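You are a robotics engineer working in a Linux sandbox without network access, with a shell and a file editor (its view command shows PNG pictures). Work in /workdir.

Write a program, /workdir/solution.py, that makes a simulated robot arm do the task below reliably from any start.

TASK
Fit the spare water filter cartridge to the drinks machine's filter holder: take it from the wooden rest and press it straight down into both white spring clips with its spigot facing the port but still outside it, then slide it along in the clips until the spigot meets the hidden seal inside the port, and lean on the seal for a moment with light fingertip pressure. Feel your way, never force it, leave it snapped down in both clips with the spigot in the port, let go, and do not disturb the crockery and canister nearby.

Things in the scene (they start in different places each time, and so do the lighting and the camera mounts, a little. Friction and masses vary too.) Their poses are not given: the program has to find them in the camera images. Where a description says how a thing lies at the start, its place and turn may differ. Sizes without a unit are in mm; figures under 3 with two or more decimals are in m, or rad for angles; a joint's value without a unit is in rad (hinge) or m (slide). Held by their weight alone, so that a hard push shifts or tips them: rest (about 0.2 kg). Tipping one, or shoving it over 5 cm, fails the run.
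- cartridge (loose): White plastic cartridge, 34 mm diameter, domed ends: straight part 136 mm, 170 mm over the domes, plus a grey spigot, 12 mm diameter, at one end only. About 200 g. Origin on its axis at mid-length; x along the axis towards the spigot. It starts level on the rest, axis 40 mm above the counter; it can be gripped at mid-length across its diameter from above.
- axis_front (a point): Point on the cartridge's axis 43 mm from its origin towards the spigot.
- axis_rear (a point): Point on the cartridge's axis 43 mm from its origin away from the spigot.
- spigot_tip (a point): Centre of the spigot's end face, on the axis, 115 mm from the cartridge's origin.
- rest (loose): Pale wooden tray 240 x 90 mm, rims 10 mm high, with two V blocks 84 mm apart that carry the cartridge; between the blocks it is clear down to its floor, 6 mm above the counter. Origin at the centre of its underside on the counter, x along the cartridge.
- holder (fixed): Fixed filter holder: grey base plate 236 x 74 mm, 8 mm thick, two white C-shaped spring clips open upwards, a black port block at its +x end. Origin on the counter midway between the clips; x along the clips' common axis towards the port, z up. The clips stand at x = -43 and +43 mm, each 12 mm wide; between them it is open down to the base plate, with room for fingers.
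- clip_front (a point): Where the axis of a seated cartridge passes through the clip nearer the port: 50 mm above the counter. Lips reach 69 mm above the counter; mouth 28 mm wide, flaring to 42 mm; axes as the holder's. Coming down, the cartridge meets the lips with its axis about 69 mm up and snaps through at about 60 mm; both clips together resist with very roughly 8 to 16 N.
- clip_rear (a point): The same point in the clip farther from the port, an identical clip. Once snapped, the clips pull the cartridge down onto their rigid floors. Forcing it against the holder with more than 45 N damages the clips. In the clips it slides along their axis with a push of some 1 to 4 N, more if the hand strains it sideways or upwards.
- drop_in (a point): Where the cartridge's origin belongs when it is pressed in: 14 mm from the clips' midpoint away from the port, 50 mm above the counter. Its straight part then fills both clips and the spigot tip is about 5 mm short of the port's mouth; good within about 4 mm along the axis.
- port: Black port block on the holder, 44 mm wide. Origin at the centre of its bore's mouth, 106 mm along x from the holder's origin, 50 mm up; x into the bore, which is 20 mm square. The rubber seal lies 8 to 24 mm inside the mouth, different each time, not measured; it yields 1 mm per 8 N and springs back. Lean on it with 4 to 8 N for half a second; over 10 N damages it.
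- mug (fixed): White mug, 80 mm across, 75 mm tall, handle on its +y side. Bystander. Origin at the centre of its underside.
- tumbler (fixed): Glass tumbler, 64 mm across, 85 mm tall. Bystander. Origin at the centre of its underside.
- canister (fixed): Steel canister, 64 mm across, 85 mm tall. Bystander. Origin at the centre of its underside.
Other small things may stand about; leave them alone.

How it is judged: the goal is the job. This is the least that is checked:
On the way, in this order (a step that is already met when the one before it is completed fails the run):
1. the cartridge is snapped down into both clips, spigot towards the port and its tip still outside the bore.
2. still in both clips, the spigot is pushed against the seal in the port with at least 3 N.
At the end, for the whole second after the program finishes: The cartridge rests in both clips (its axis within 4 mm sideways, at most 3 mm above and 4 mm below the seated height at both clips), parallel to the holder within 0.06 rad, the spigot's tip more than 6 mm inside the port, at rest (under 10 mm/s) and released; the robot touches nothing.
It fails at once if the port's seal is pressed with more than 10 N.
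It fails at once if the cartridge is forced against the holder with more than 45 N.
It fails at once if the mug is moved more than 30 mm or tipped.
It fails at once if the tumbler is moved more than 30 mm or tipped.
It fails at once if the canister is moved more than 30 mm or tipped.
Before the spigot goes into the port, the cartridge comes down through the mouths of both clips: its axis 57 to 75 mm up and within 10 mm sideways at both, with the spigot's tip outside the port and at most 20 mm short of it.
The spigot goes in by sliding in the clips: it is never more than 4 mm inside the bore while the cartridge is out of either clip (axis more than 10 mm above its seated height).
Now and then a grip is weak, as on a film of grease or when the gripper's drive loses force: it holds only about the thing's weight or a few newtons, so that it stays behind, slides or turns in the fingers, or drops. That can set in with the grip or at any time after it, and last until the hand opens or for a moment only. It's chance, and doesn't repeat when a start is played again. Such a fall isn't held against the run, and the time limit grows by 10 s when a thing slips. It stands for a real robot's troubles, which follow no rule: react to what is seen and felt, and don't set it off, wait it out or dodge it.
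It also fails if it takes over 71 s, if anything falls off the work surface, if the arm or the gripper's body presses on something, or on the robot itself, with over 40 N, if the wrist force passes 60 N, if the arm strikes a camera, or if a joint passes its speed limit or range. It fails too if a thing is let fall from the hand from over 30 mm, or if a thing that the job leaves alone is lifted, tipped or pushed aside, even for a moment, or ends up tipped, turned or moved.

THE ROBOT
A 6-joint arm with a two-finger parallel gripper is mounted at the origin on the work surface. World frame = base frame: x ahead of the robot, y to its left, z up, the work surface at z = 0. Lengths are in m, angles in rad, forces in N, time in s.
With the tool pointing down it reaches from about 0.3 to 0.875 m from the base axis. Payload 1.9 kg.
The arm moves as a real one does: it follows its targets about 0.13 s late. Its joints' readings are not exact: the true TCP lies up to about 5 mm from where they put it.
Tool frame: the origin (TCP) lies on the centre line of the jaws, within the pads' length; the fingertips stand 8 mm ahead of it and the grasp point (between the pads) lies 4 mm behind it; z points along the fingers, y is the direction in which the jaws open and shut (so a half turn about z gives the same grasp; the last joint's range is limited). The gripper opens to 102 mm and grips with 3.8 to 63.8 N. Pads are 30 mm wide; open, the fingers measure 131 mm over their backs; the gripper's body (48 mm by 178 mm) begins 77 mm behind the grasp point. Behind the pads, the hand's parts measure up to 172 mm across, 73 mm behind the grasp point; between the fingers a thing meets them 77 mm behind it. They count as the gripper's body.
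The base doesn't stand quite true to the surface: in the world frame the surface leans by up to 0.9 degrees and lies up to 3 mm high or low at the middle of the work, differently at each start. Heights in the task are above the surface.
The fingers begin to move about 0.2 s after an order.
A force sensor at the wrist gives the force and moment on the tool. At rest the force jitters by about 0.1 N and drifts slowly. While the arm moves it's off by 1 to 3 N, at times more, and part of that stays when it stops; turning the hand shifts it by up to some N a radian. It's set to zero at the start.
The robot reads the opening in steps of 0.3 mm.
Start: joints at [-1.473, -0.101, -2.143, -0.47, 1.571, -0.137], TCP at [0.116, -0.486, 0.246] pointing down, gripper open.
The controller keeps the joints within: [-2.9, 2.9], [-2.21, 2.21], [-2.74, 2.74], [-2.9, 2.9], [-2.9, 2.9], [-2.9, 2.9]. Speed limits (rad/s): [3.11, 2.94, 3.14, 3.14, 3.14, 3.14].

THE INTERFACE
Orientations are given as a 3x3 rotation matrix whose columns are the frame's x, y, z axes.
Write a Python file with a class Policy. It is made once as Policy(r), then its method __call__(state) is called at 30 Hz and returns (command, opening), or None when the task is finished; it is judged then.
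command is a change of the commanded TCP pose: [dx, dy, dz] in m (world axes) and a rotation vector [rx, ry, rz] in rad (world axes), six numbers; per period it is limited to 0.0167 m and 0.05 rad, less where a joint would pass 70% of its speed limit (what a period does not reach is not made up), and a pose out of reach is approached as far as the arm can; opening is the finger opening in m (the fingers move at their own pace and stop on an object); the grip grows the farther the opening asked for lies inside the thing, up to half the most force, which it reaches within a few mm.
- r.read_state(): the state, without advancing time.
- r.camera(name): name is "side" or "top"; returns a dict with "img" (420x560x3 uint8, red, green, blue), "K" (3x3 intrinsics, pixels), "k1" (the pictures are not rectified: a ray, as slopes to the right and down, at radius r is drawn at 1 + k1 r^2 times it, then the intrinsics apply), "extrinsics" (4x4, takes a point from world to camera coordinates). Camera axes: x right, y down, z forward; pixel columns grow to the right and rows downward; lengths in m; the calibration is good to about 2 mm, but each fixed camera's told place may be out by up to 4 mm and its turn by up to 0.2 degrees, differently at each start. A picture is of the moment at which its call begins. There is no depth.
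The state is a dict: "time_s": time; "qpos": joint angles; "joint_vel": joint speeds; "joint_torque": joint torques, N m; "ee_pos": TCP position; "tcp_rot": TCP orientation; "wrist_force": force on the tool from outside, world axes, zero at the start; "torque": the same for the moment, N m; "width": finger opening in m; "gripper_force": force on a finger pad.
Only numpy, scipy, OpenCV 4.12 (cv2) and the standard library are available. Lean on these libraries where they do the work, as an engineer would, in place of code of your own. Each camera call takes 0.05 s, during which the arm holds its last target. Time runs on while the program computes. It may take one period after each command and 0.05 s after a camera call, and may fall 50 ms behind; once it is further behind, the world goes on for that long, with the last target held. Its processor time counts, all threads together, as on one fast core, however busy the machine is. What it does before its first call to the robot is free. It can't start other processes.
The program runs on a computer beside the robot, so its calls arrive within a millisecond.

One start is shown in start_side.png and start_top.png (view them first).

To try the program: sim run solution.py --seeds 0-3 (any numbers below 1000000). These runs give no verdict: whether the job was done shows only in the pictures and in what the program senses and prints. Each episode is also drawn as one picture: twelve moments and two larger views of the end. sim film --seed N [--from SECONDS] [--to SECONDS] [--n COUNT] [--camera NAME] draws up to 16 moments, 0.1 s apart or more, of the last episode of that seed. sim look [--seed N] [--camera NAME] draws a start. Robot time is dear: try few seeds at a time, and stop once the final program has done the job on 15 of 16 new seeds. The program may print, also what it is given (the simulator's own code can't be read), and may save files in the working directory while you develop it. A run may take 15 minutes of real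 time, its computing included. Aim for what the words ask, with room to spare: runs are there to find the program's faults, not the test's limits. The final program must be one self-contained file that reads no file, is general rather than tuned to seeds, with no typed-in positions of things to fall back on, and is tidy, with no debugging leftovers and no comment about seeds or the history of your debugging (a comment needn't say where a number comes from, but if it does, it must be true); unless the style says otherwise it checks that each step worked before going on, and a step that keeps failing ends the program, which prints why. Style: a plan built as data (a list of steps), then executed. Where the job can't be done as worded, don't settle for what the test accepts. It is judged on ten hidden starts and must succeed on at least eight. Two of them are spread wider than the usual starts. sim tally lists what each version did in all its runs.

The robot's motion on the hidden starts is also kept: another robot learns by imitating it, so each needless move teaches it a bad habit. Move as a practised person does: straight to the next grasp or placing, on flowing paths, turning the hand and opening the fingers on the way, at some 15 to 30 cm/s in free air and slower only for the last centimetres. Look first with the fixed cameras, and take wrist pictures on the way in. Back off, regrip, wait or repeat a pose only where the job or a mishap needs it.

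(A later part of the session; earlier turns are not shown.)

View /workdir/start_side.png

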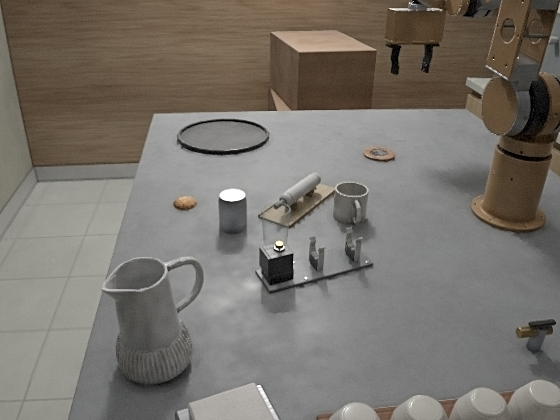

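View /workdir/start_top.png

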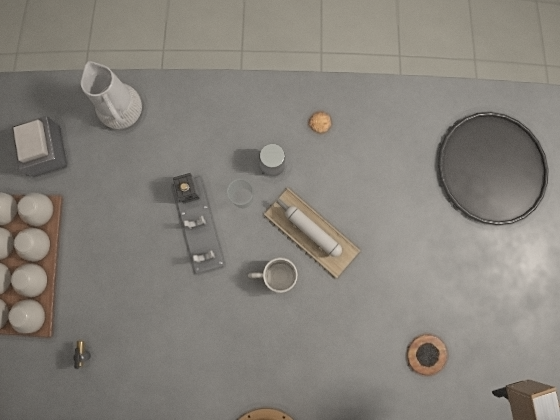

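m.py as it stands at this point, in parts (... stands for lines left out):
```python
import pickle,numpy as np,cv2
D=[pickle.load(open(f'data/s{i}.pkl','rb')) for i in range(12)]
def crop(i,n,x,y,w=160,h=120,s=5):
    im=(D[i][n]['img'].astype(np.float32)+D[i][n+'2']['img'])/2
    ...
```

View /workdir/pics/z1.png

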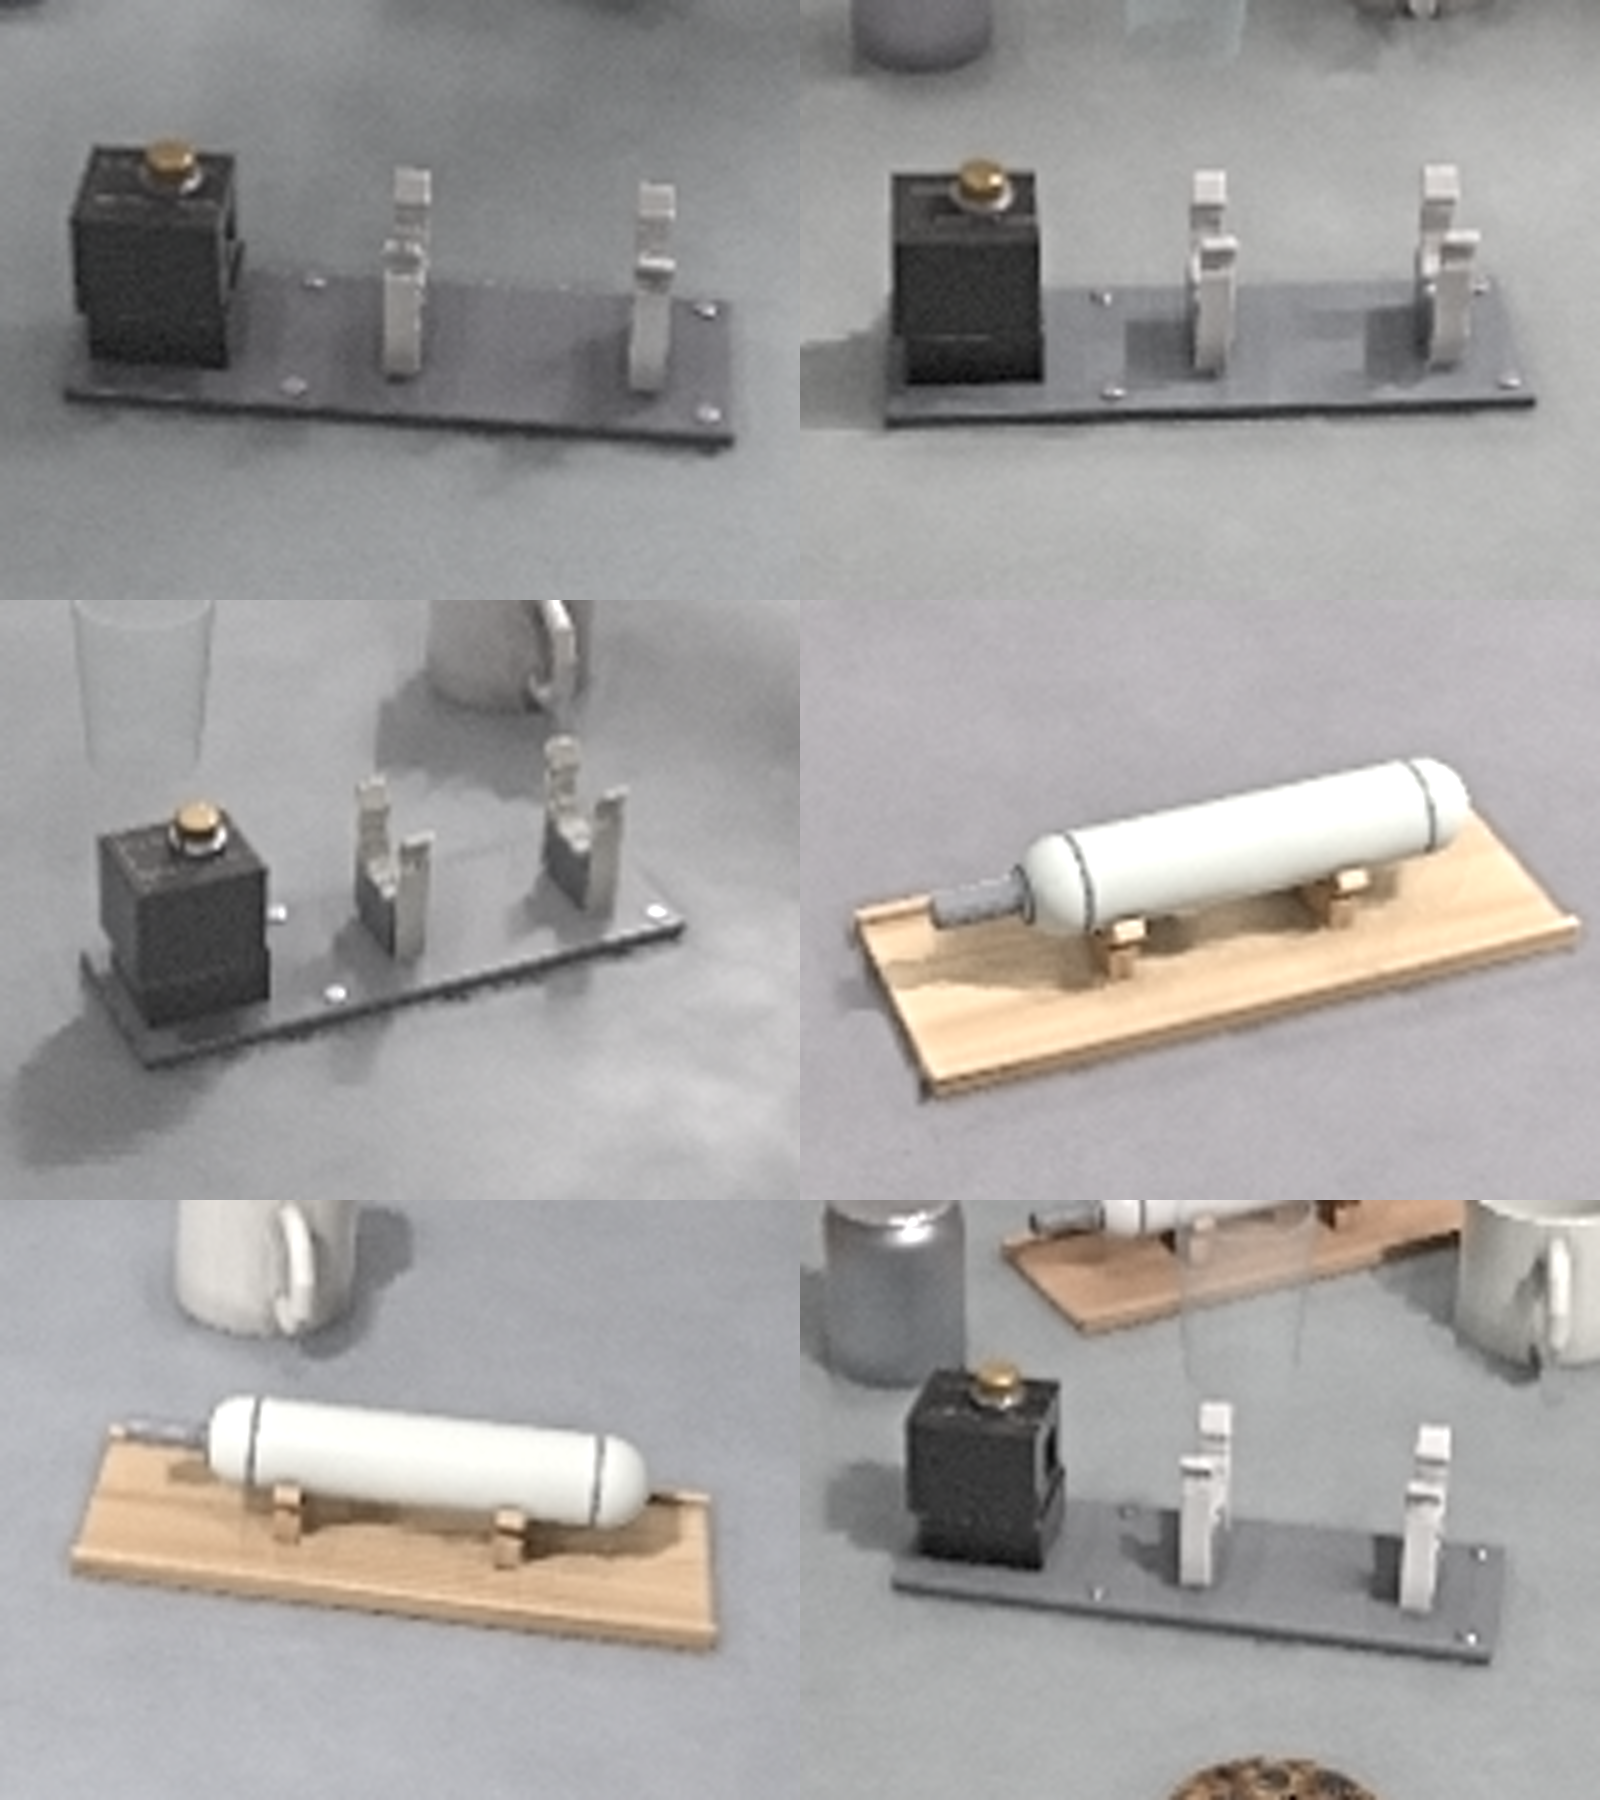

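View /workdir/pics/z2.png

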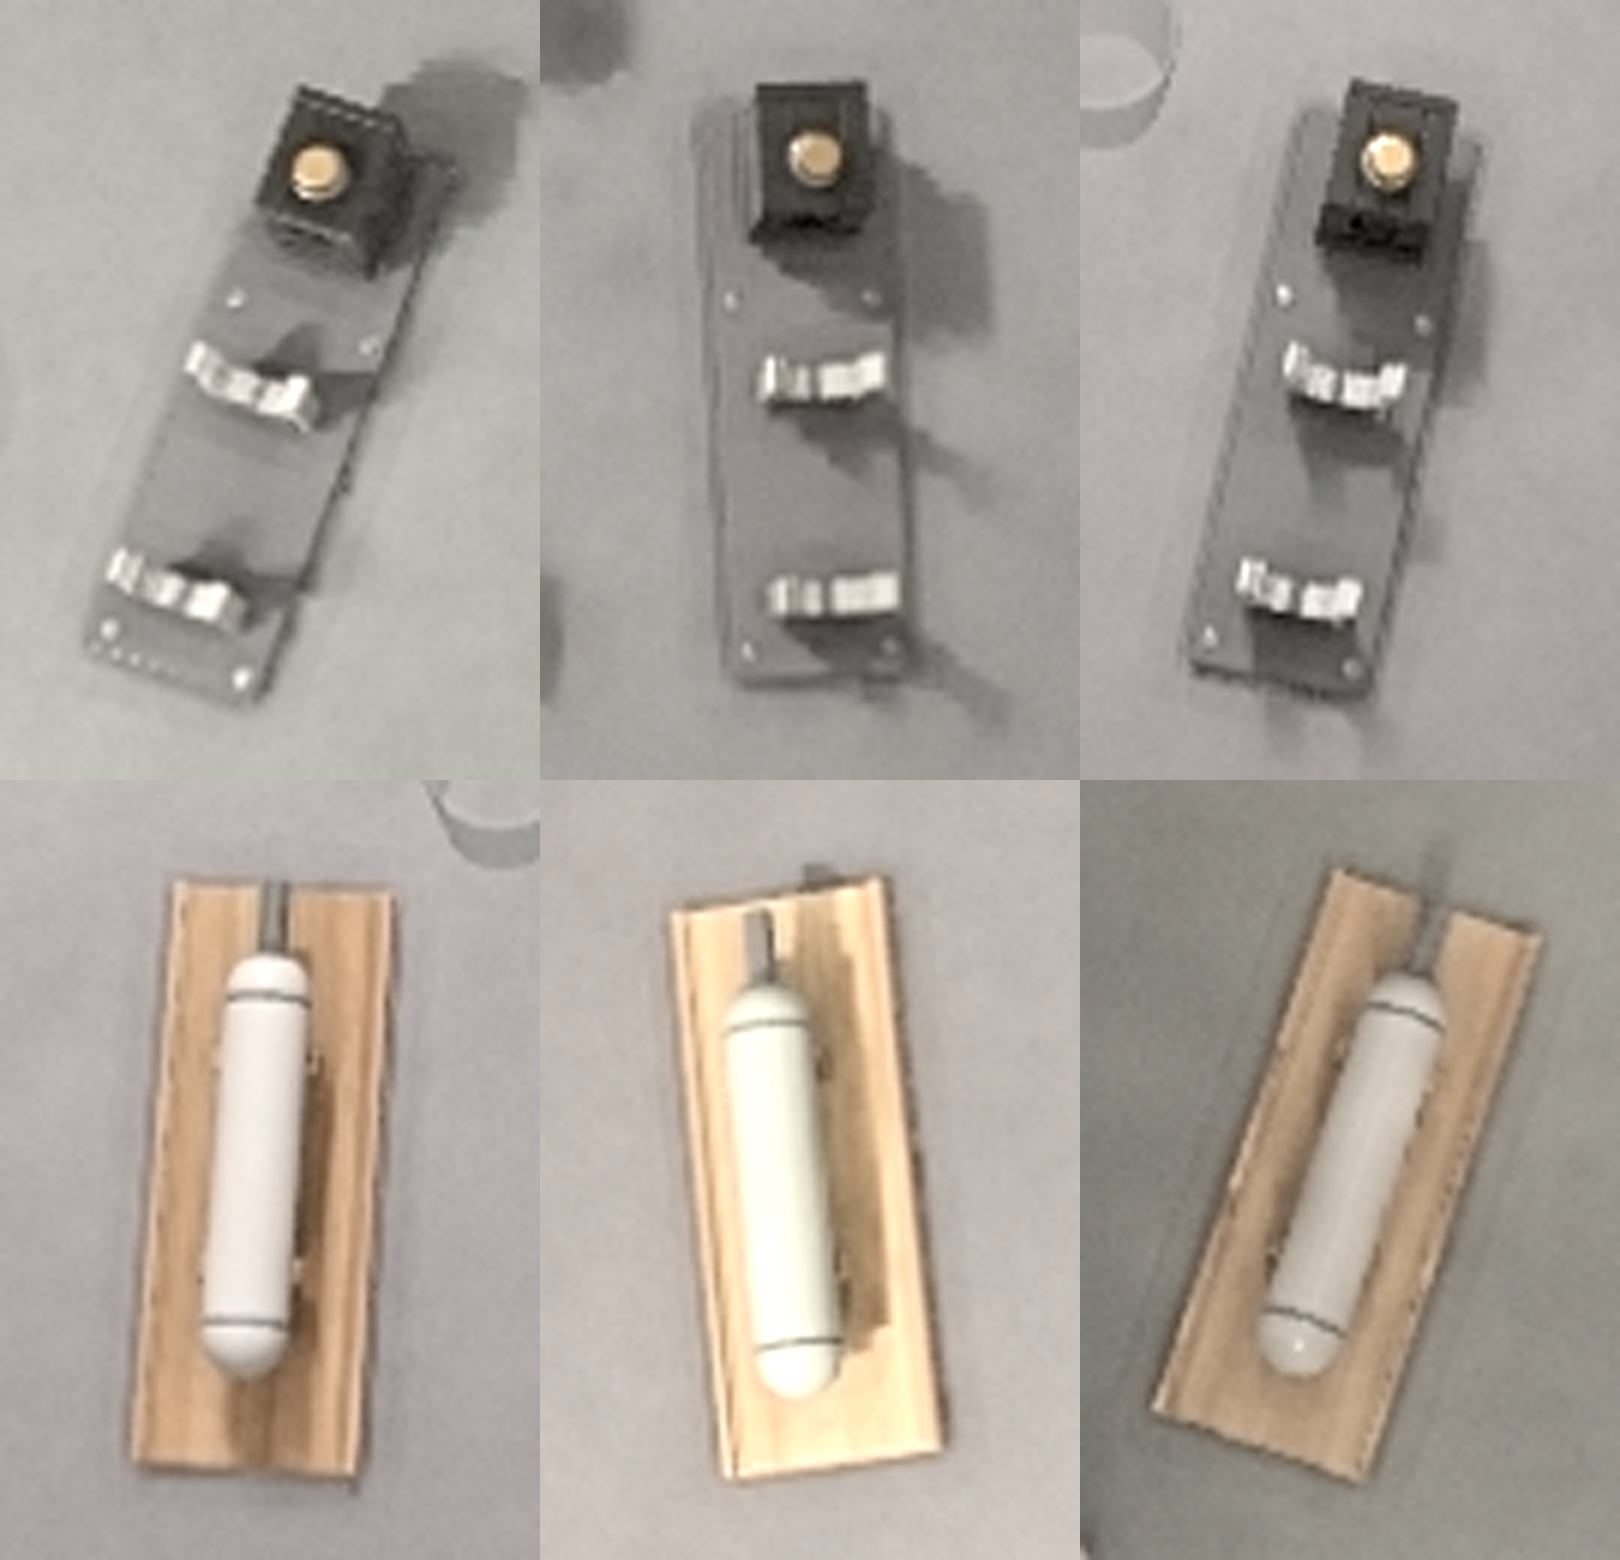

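```bash
cd /workdir; cat > vis.py <<'E'
from dataclasses import dataclass, field, replace

import cv2
import numpy as np
from scipy import ndimage
from scipy.spatial.transform import Rotation

X, Y, Z = np.eye(3)

# Cartridge and holder, each in its own frame (m).
RADIUS = 0.017
HALF_STRAIGHT = 0.068
RING_X = 0.066
SPIGOT_RADIUS = 0.006
TIP_X = 0.115
REST_HEIGHT = 0.040
CLIP_X = 0.043
CLIP_HALF_WIDTH = 0.006
SEAT_HEIGHT = 0.050
LIP_HEIGHT = 0.069
DROP_IN_X = -0.014
MOUTH_X = 0.106
PORT_BOX = ((MOUTH_X, 0.158), (-0.022, 0.022), (0.028, 0.072))
CAP_CENTRE = np.array([0.126, 0.0, 0.082])
CAP_RADIUS = 0.008


# ---------------------------------------------------------------- geometry

def unit(v):
    return v / np.linalg.norm(v, axis=-1, keepdims=True)


def wrap(angle):
    return (angle + np.pi) % (2 * np.pi) - np.pi


@dataclass
class Pose:
    """A thing's frame; a fit adds its quality and each camera's picture offset there."""
    pos: np.ndarray
    yaw: float
    pitch: float = 0.0
    quality: dict = field(default_factory=dict)
    shifts: dict = field(default_factory=dict)

    @property
    def rot(self):
        return Rotation.from_euler("ZY", [self.yaw, self.pitch]).as_matrix()

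    def to_world(self, points):
        return np.asarray(points) @ self.rot.T + self.pos

    def to_local(self, points):
        return (np.asarray(points) - self.pos) @ self.rot


class View:
    """One picture with its calibration."""

    def __init__(self, name, shot):
        self.name = name
        self.img = shot["img"].astype(np.float32)
        self.K, self.k1 = np.asarray(shot["K"], float), float(shot["k1"])
        extrinsics = np.asarray(shot["extrinsics"], float)
        self.R, self.t = extrinsics[:3, :3], extrinsics[:3, 3]
        self.eye = -self.R.T @ self.t

    def project(self, points):
        cam = points @ self.R.T + self.t
        slopes = cam[..., :2] / cam[..., 2:]
        slopes = slopes * (1 + self.k1 * np.sum(slopes ** 2, -1, keepdims=True))
        return slopes @ self.K[:2, :2].T + self.K[:2, 2]

    def channel(self, mix):
        return cv2.transform(self.img, np.float32([mix]))


def sample(image, pixels):
    return cv2.remap(image, pixels.astype(np.float32), None, cv2.INTER_LINEAR,
                     borderMode=cv2.BORDER_REPLICATE)


# ------------------------------------------------------------- edge models
# A model lists probes on the edges seen from `eye` (in the thing's frame). A probe is a row:
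# point, edge tangent, direction to the brighter side, kind of edge.

STEP, DARK_LINE, EITHER_STEP = range(3)


def probes(points, tangents, brighter, kind=STEP):
    columns = np.broadcast_arrays(points, tangents, brighter)
    return np.column_stack([*columns, np.full(len(points), kind)])


def line(a, b, count, brighter, kind=STEP):
    a, b = np.asarray(a, float), np.asarray(b, float)
    shares = (np.arange(count)[:, None] + 0.5) / count
    return probes(a + shares * (b - a), unit(b - a), brighter, kind)


def arc(centre, radius, u, v, angles, kind=STEP):
    cos, sin = np.cos(angles)[:, None], np.sin(angles)[:, None]
    out = cos * u + sin * v
    return probes(centre + radius * out, cos * v - sin * u, -out, kind)


def dark_box_outline(box, eye, spacing):
    """The edges of a box between a face that is seen and one that is not."""
    box, edges = np.asarray(box), []
    for along, i, j in ((0, 1, 2), (1, 2, 0), (2, 0, 1)):
        for si, sj in np.ndindex(2, 2):
            if ((eye[i] > box[i, si]) == si) != ((eye[j] > box[j, sj]) == sj):
                ends = np.empty((2, 3))
                ends[:, along], ends[:, i], ends[:, j] = box[along], box[i, si], box[j, sj]
                count = max(1, round(np.ptp(box[along]) / spacing))
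                edges.append(line(*ends, count, unit(ends.mean(0) - box.mean(1))))
    return edges


def holder_edges(eye):
    edges = dark_box_outline(PORT_BOX, eye, 0.006)
    from_above = unit(eye)[2] > 0.75
    near = np.sign(eye[1])
    if from_above:
        edges.append(arc(CAP_CENTRE, CAP_RADIUS, X, Y, np.arange(12) * np.pi / 6))
    for clip in (-CLIP_X, CLIP_X):
        for side in (-1, 1):
            x = clip + side * CLIP_HALF_WIDTH
            if from_above:
                edges.append(line([x, -0.012, 0.034], [x, 0.012, 0.034], 4, -side * X))
                for y in (-1, 1):
                    edges.append(line([x, y * 0.015, 0.062], [x, y * 0.022, 0.069], 2, -side * X))
                y = side * 0.023
                edges.append(line([clip - 0.005, y, 0.068], [clip + 0.005, y, 0.068], 4, -side * Y)) if side != near else None
            else:
                edges.append(line([x, near * 0.02, 0.022], [x, near * 0.02, 0.05], 5, -side * X))
                edges.append(line([x, -near * 0.015, 0.06], [x, -near * 0.021, 0.069], 3, -side * X))
        if not from_above:
            y = -near * 0.022
            edges.append(line([clip - 0.005, y, LIP_HEIGHT], [clip + 0.005, y, LIP_HEIGHT], 3, -Z))
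    return np.vstack(edges)


def cartridge_edges(eye):
    across = unit(np.cross(eye, X))
    facing = np.cross(X, across)
    edges = []
    for side in (-1, 1):
        flank, end = side * RADIUS * across, side * HALF_STRAIGHT * X
        outward = side * np.cross(across, unit(eye - end))
        edges += [line(flank - end, flank + end, 16, -side * across),
                  arc(end, RADIUS, outward, across, np.linspace(-1.3, 1.3, 12)),
                  arc(side * RING_X * X, RADIUS, facing, across, np.linspace(-0.9, 0.9, 10), DARK_LINE)]
    return np.vstack(edges)


def spigot_edges(eye):
    across = unit(np.cross(eye, X))
    root, tip = 0.089 * X, TIP_X * X
    flank = SPIGOT_RADIUS * across
    return np.vstack([line(root + flank, tip + flank, 8, across, EITHER_STEP),
                      line(root - flank, tip - flank, 8, across, EITHER_STEP)])


@dataclass(frozen=True)
class Model:
    edges: object
    mix: tuple      # the blend of red, green and blue in which the edges stand out


HOLDER = Model(holder_edges, (0.5, 0.4, 0.1))
CARTRIDGE = Model(cartridge_edges, (-0.5, 0.2, 1.3))
SPIGOT = Model(spigot_edges, (-0.5, 0.2, 1.3))


# ------------------------------------------------------------ edge fitting

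PROFILE_STEP = 0.25
PROFILE = np.arange(-56, 57) * PROFILE_STEP     # pixels across an edge
CONTRAST = 25.0                                 # grey levels of a clear edge


class Profiles:
    """How strongly the picture shows each probe's edge, at offsets along its normal."""

    def __init__(self, model, pose, view):
        rows = model.edges(pose.to_local(view.eye))
        rot, kind, tiny = pose.rot, rows[:, 9:], 1e-4
        arms = rows[:, :3] @ rot.T
        points = arms + pose.pos
        pixels = view.project(points)

        def flow(direction):
            return (view.project(points + tiny * direction) - pixels) / tiny

        normals = unit(flow(rows[:, 3:6] @ rot.T))[:, ::-1] * [1, -1]
        normals *= np.where(np.sum(normals * flow(rows[:, 6:9] @ rot.T), 1) < 0, -1, 1)[:, None]
        motions = (X, Y, Z, np.cross(Z, arms), np.cross(rot[:, 1], arms))
        self.normals = normals
        self.jacobian = np.column_stack([np.sum(normals * flow(m), 1) for m in motions])
        pixels = pixels + pose.shifts.get(view.name, 0.0)
        grey = sample(view.channel(model.mix), pixels[:, None] + PROFILE[:, None] * normals[:, None])
        step = np.roll(grey, -3, 1) - np.roll(grey, 3, 1)
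        dip = 0.5 * (np.roll(grey, -6, 1) + np.roll(grey, 6, 1)) - grey
        response = np.where(kind == STEP, step, np.where(kind == DARK_LINE, dip, np.abs(step)))
        response[:, :6] = response[:, -6:] = 0
        self.response = ndimage.gaussian_filter1d(np.maximum(response, 0), 1.5, axis=1)

    def scores(self, offsets):
        """Mean edge strength, 0 to 1, for each row of per-probe offsets."""
        index = np.clip(np.rint((offsets - PROFILE[0]) / PROFILE_STEP), 0, len(PROFILE) - 1)
        strength = np.tanh(self.response / CONTRAST)
        return strength[np.arange(len(strength)), index.astype(int)].mean(-1)

    def peaks(self, expected, reach):
        """Offset and strength of each probe's edge near the expected offset."""
        r = self.response
        is_peak = (r >= np.roll(r, 1, 1)) & (r > np.roll(r, -1, 1))
        nearness = np.exp(-0.5 * ((PROFILE - expected[:, None]) / reach) ** 2)
        best = np.clip(np.argmax(is_peak * r * nearness, 1), 1, len(PROFILE) - 2)
        left, mid, right = (r[np.arange(len(r)), best + k] for k in (-1, 0, 1))
        nudge = np.clip(0.5 * (right - left) / np.maximum(2 * mid - left - right, 1e-6), -1, 1)
        return PROFILE[best] + nudge * PROFILE_STEP, np.tanh(mid / CONTRAST)


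def grid(*axes):
    return np.stack(np.meshgrid(*axes, indexing="ij"), -1).reshape(-1, len(axes))


def fit(model, guess, views, spread, shift_spread, search=6.0):
    """Refine x, y, z, yaw and pitch on the edges in the views.

    `spread` is the guess's uncertainty in those five, and `shift_spread` that of each picture's
    offset in pixels, which stands for the camera's calibration error.
    """
    profiles = [Profiles(model, guess, view) for view in views]
    count = 5 + 2 * len(views)
    prior = np.diag(1 / np.r_[spread, [shift_spread] * (count - 5)])
    slides = grid(*[np.arange(-search, search + 0.1, 0.5)] * 2)
    jacobians, expected = [], []
    for k, p in enumerate(profiles):
        jacobian = np.zeros((len(p.normals), count))
        jacobian[:, :5], jacobian[:, 5 + 2 * k:7 + 2 * k] = p.jacobian, p.normals
        jacobians.append(jacobian)
        offsets = slides @ p.normals.T
        expected.append(offsets[np.argmax(p.scores(offsets))])
    for reach in (1.5, 1.0, 0.7, 0.5, 0.5):
        rows, values = [prior], [np.zeros(count)]
        for p, jacobian, near in zip(profiles, jacobians, expected):
            found, strength = p.peaks(near, 1.5 * reach)
            weight = 2 * strength / (1 + ((found - near) / reach) ** 2)
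            rows.append(jacobian * weight[:, None])
            values.append(found * weight)
        change = np.linalg.lstsq(np.vstack(rows), np.concatenate(values), rcond=None)[0]
        expected = [jacobian @ change for jacobian in jacobians]
    quality = {v.name: float(p.scores(e)) for v, p, e in zip(views, profiles, expected)}
    shifts = {v.name: guess.shifts.get(v.name, 0.0) + change[5 + 2 * k:7 + 2 * k]
              for k, v in enumerate(views)}
    return Pose(guess.pos + change[:3], wrap(guess.yaw + change[3]), guess.pitch + change[4],
                quality, {**guess.shifts, **shifts})


# ---------------------------------------------------------- finding things

CELL = 0.004
MAP_X = np.arange(0.15, 0.95, CELL)
MAP_Y = np.arange(-0.62, 0.62, CELL)
CALIBRATION_PX = 1.2


def plan_view(view, mix, height):
    """The picture redrawn on a level plane, rows along world x and columns along world y."""
    pixels = view.project(grid(MAP_X, MAP_Y, [height])).reshape(len(MAP_X), len(MAP_Y), 2)
    return sample(cv2.GaussianBlur(view.channel(mix), (0, 0), 0.7), pixels)


def best_cells(score, count):
    cells = np.argwhere((score == ndimage.maximum_filter(score, 15)) & (score > 0))
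    return cells[np.argsort(-score[tuple(cells.T)])[:count]]


def find_holder(top, side):
    """A dark block with two bright clips in line behind it."""
    plan = np.log(np.maximum(plan_view(top, HOLDER.mix, SEAT_HEIGHT), 10))
    dark = cv2.blur(plan, (25, 25)) - cv2.blur(cv2.erode(plan, np.ones((3, 3))), (11, 11))
    port_x = np.mean(PORT_BOX[0])
    yaws = np.radians(np.arange(-180, 180, 2))
    marks = grid(np.array([-CLIP_X, CLIP_X]) - port_x, [-0.014, 0, 0.014], np.linspace(-0.018, 0.018, 7))
    marks = (marks[:, 0] + marks[:, 1] + 1j * marks[:, 2]) * np.exp(1j * yaws)[:, None] / CELL
    found = []
    for cell in best_cells(dark, 14):
        cells = cell + grid(*[np.arange(-2, 3)] * 2)
        spots = (marks + (cells @ [1, 1j])[:, None, None]).reshape(-1, marks.shape[1])
        grey = sample(plan, np.dstack([spots.imag, spots.real])).reshape(len(cells), -1, 2, 3, 7)
        clips = (grey[..., 1, :] - np.maximum(grey[..., 0, :], grey[..., 2, :])).mean(-1).min(-1)
        score = clips * dark[tuple(np.clip(cells, 0, np.subtract(dark.shape, 1)).T)][:, None] ** 2
        k, j = np.unravel_index(np.argmax(score), score.shape)
        port = Pose(np.array([*(cells[k] * CELL + [MAP_X[0], MAP_Y[0]]), 0.0]), yaws[j])
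        found.append((clips[k, j], Pose(port.to_world(-port_x * X), port.yaw)))
    found.sort(key=lambda item: -item[0])
    level = [0.02, 0.02, 1e-5, 0.1, 1e-4]
    rough = max((fit(HOLDER, pose, [top], level, 1e-3, 4) for _, pose in found[:4]),
                key=lambda pose: pose.quality["top"])
    return fit(HOLDER, rough, [top, side], [0.05, 0.05, 0.0025, 0.05, 0.006], CALIBRATION_PX, 5)


def bar_candidates(top, height, count):
    """Places and turns of bright bars of the cartridge's size."""
    plan = cv2.GaussianBlur(plan_view(top, CARTRIDGE.mix, height), (0, 0), 0.6)
    size = plan.shape[::-1]

    def moved(image, offset):
        return cv2.warpAffine(image, np.float32([[1, 0, offset[1] / CELL], [0, 1, offset[0] / CELL]]),
                              size, flags=cv2.INTER_NEAREST, borderMode=cv2.BORDER_REPLICATE)

    yaws, scores = np.radians(np.arange(-90, 90, 6)), []
    for yaw in yaws:
        along, across = np.array([[np.cos(yaw), np.sin(yaw)], [-np.sin(yaw), np.cos(yaw)]])
        inside = np.minimum(moved(plan, 0.006 * across), moved(plan, -0.006 * across))
        outside = np.maximum(moved(plan, 0.022 * across), moved(plan, -0.022 * across))
        stroke = np.zeros((41, 41), np.float32)
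        reach = np.rint(0.078 / CELL * along[::-1]).astype(int)
        cv2.line(stroke, (20 - reach).tolist(), (20 + reach).tolist(), 1.0)
        scores.append(cv2.filter2D(np.tanh((inside - outside) / CONTRAST), -1, stroke / stroke.sum()))
    scores = np.array(scores)
    return [Pose(np.array([MAP_X[i], MAP_Y[j], height]), yaws[np.argmax(scores[:, i, j])])
            for i, j in best_cells(scores.max(0), count)]


def spigot_evidence(pose, views):
    profiles = [Profiles(SPIGOT, pose, view) for view in views]
    return [p.peaks(np.zeros(len(p.normals)), 0.5)[1].mean() for p in profiles]


def find_cartridge(top, side):
    level = [0.02, 0.02, 1e-5, 0.1, 1e-4]
    rough = max((fit(CARTRIDGE, pose, [top], level, 1e-3, 5) for pose in bar_candidates(top, REST_HEIGHT, 4)),
                key=lambda pose: pose.quality["top"])
    return fit(CARTRIDGE, rough, [top, side], [0.05, 0.05, 0.0025, 0.05, 0.006], CALIBRATION_PX, 5)
E
cat > dev.py <<'E'
import pickle,numpy as np,cv2
np.set_printoptions(precision=2,suppress=True,linewidth=200)
def overlay(V,items,view,centre,w=130,h=110,s=4):
    c=np.rint(view.project(centre)).astype(int)
    x0,y0=c[0]-w//2,c[1]-h//2
    im=cv2.copyMakeBorder(view.img,200,200,200,200,0)[y0+200:y0+200+h,x0+200:x0+200+w]
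    im=np.ascontiguousarray(cv2.resize(im,None,fx=s,fy=s,interpolation=cv2.INTER_CUBIC).clip(0,255).astype(np.uint8)[...,::-1])
    for model,pose in items:
        rows=model.edges(pose.to_local(view.eye))
        px=view.project(pose.to_world(rows[:,:3]))+pose.shifts.get(view.name,0)
        for p in px: cv2.circle(im,tuple(np.rint(((p-[x0,y0]+.5)*s-.5)*8).astype(int).tolist()),8,(0,0,255),-1,cv2.LINE_AA,3)
    return im
def sheet(ims,n,f):
    while len(ims)%n: ims.append(ims[0]*0)
    cv2.imwrite(f,np.vstack([np.hstack(ims[i:i+n]) for i in range(0,len(ims),n)]))
E
cat > t1.py <<'E'
from dev import *
import vis as V, time
from dataclasses import replace
cv2.setNumThreads(1)
A=[];B=[]
for i in range(12):
    d=pickle.load(open(f'data/s{i}.pkl','rb'))
    top,side=V.View('top',d['top']),V.View('side',d['side'])
    t=time.time();h=V.find_holder(top,side);t1=time.time();c=V.find_cartridge(top,side);t2=time.time()
    for p in(h,c): print(i,p.pos*1e3,np.degrees([p.yaw,p.pitch]),np.array(list(p.quality.values())),*p.shifts.values())
    print('    ',np.array([t1-t,t2-t1]),np.array(V.spigot_evidence(c,[top,side])),np.array(V.spigot_evidence(replace(c,yaw=c.yaw+np.pi,pitch=-c.pitch),[top,side])))
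    for v in(top,side):
        A.append(overlay(V,[(V.HOLDER,h)],v,h.to_world([.05,0,.04])));B.append(overlay(V,[(V.CARTRIDGE,c),(V.SPIGOT,c)],v,c.to_world([.01,0,0])))
sheet(A[:16],4,'pics/a.png');sheet(B[:16],4,'pics/b.png')
E
python3 t1.py
```

View /workdir/pics/a.png

View /workdir/pics/b.png

```text
0 [544.08 181.76   1.63] [-19.71   0.26] [0.74 0.7 ] [-0.07 -1.31] [0.93 0.21]
0 [ 520.51 -119.47   38.56] [20.25 -0.08] [0.85 0.75] [-0.62 -0.86] [ 0.61 -0.11]
     [0.05 0.13] [0.65 0.58] [0.23 0.25]
1 [ 475.91 -162.98   -0.73] [17.83  0.13] [0.7  0.78] [-0.21  0.7 ] [-0.69  0.24]
1 [489.16 331.31  39.7 ] [ 8.55 -0.31] [0.66 0.64] [-1.96  1.22] [-1.25 -0.52]
     [0.04 0.11] [0.55 0.46] [0.15 0.12]
2 [553.46 461.61   2.48] [-80.35  -0.14] [0.35 0.13] [-0.6  -1.23] [ 0.82 -0.82]
2 [ 500.07 -282.46   35.17] [-56.6    0.34] [0.85 0.77] [-0.31  0.36] [0.25 1.45]
     [0.04 0.11] [0.48 0.6 ] [0.21 0.47]
3 [820.27 458.59  -0.75] [125.62  -0.09] [0.38 0.1 ] [-0.12  1.61] [-0.76 -0.05]
3 [432.86 231.09  37.06] [-19.91  -0.38] [0.7  0.76] [-0.61 -0.61] [0.5  0.55]
     [0.04 0.11] [0.59 0.51] [0.15 0.47]
4 [633.67 274.45  -0.8 ] [165.55   0.19] [0.37 0.23] [0.11 0.71] [-0.53  0.4 ]
4 [ 550.9  -271.74   37.09] [-28.45   0.3 ] [0.91 0.62] [-0.83  1.1 ] [-0.71 -0.29]
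     [0.04 0.11] [0.55 0.92] [0.18 0.57]
5 [ 489.02 -243.39   -2.31] [-9.   0.2] [0.7  0.66] [-0.02  0.54] [-0.63  1.22]
5 [590.93 128.78  37.89] [-45.59   0.6 ] [0.85 0.79] [-1.49  0.31] [ 0.24 -0.29]
     [0.04 0.11] [0.51 0.72] [0.13 0.38]
6 [518.71 252.89   1.05] [-4.79  0.46] [0.69 0.61] [0.18 0.4 ] [-0.2  -0.16]
6 [ 587.18 -168.17   38.51] [-18.66   0.29] [0.75 0.55] [-0.49 -0.02] [ 0.39 -0.63]
     [0.04 0.11] [0.55 0.88] [0.14 0.51]
7 [613.89 187.07   3.65] [114.12  -0.14] [0.29 0.15] [-1.42 -0.36] [ 0.05 -1.49]
7 [526.33  93.92  38.62] [-1.62 -0.03] [0.86 0.67] [-1.08  0.7 ] [-0.56 -0.78]
     [0.04 0.1 ] [0.74 0.76] [0.48 0.52]
8 [472.61 184.02   0.17] [11.96  0.31] [0.68 0.45] [-0.57 -0.48] [ 0.25 -0.17]
8 [ 534.29 -290.65   40.38] [-26.93   0.18] [0.67 0.42] [-0.67 -0.13] [ 0.29 -1.08]
     [0.04 0.11] [0.71 0.94] [0.14 0.61]
9 [670.93   7.82  -2.46] [-80.49   0.11] [0.35 0.34] [0.56 1.73] [-1.62  1.42]
9 [532.66  81.46  36.65] [3.42 0.21] [0.75 0.68] [0.18 0.1 ] [-0.09  1.23]
     [0.04 0.11] [0.61 0.47] [0.17 0.36]
10 [547.98 271.51   0.28] [-14.22   0.37] [0.7  0.64] [ 1.21 -0.46] [0.56 0.52]
10 [ 549.26 -171.36   37.21] [10.93  0.12] [0.77 0.73] [-0.31 -0.04] [-0.06  0.5 ]
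     [0.04 0.11] [0.46 0.55] [0.18 0.25]
11 [540.34 110.44  -0.79] [-18.42   0.03] [0.7 0.4] [0.16 1.98] [-1.81  0.58]
11 [ 507.33 -277.05   37.37] [-18.73   0.08] [0.84 0.51] [-0.66  1.53] [-1.32 -0.2 ]
     [0.04 0.11] [0.56 0.94] [0.24 0.52]
```

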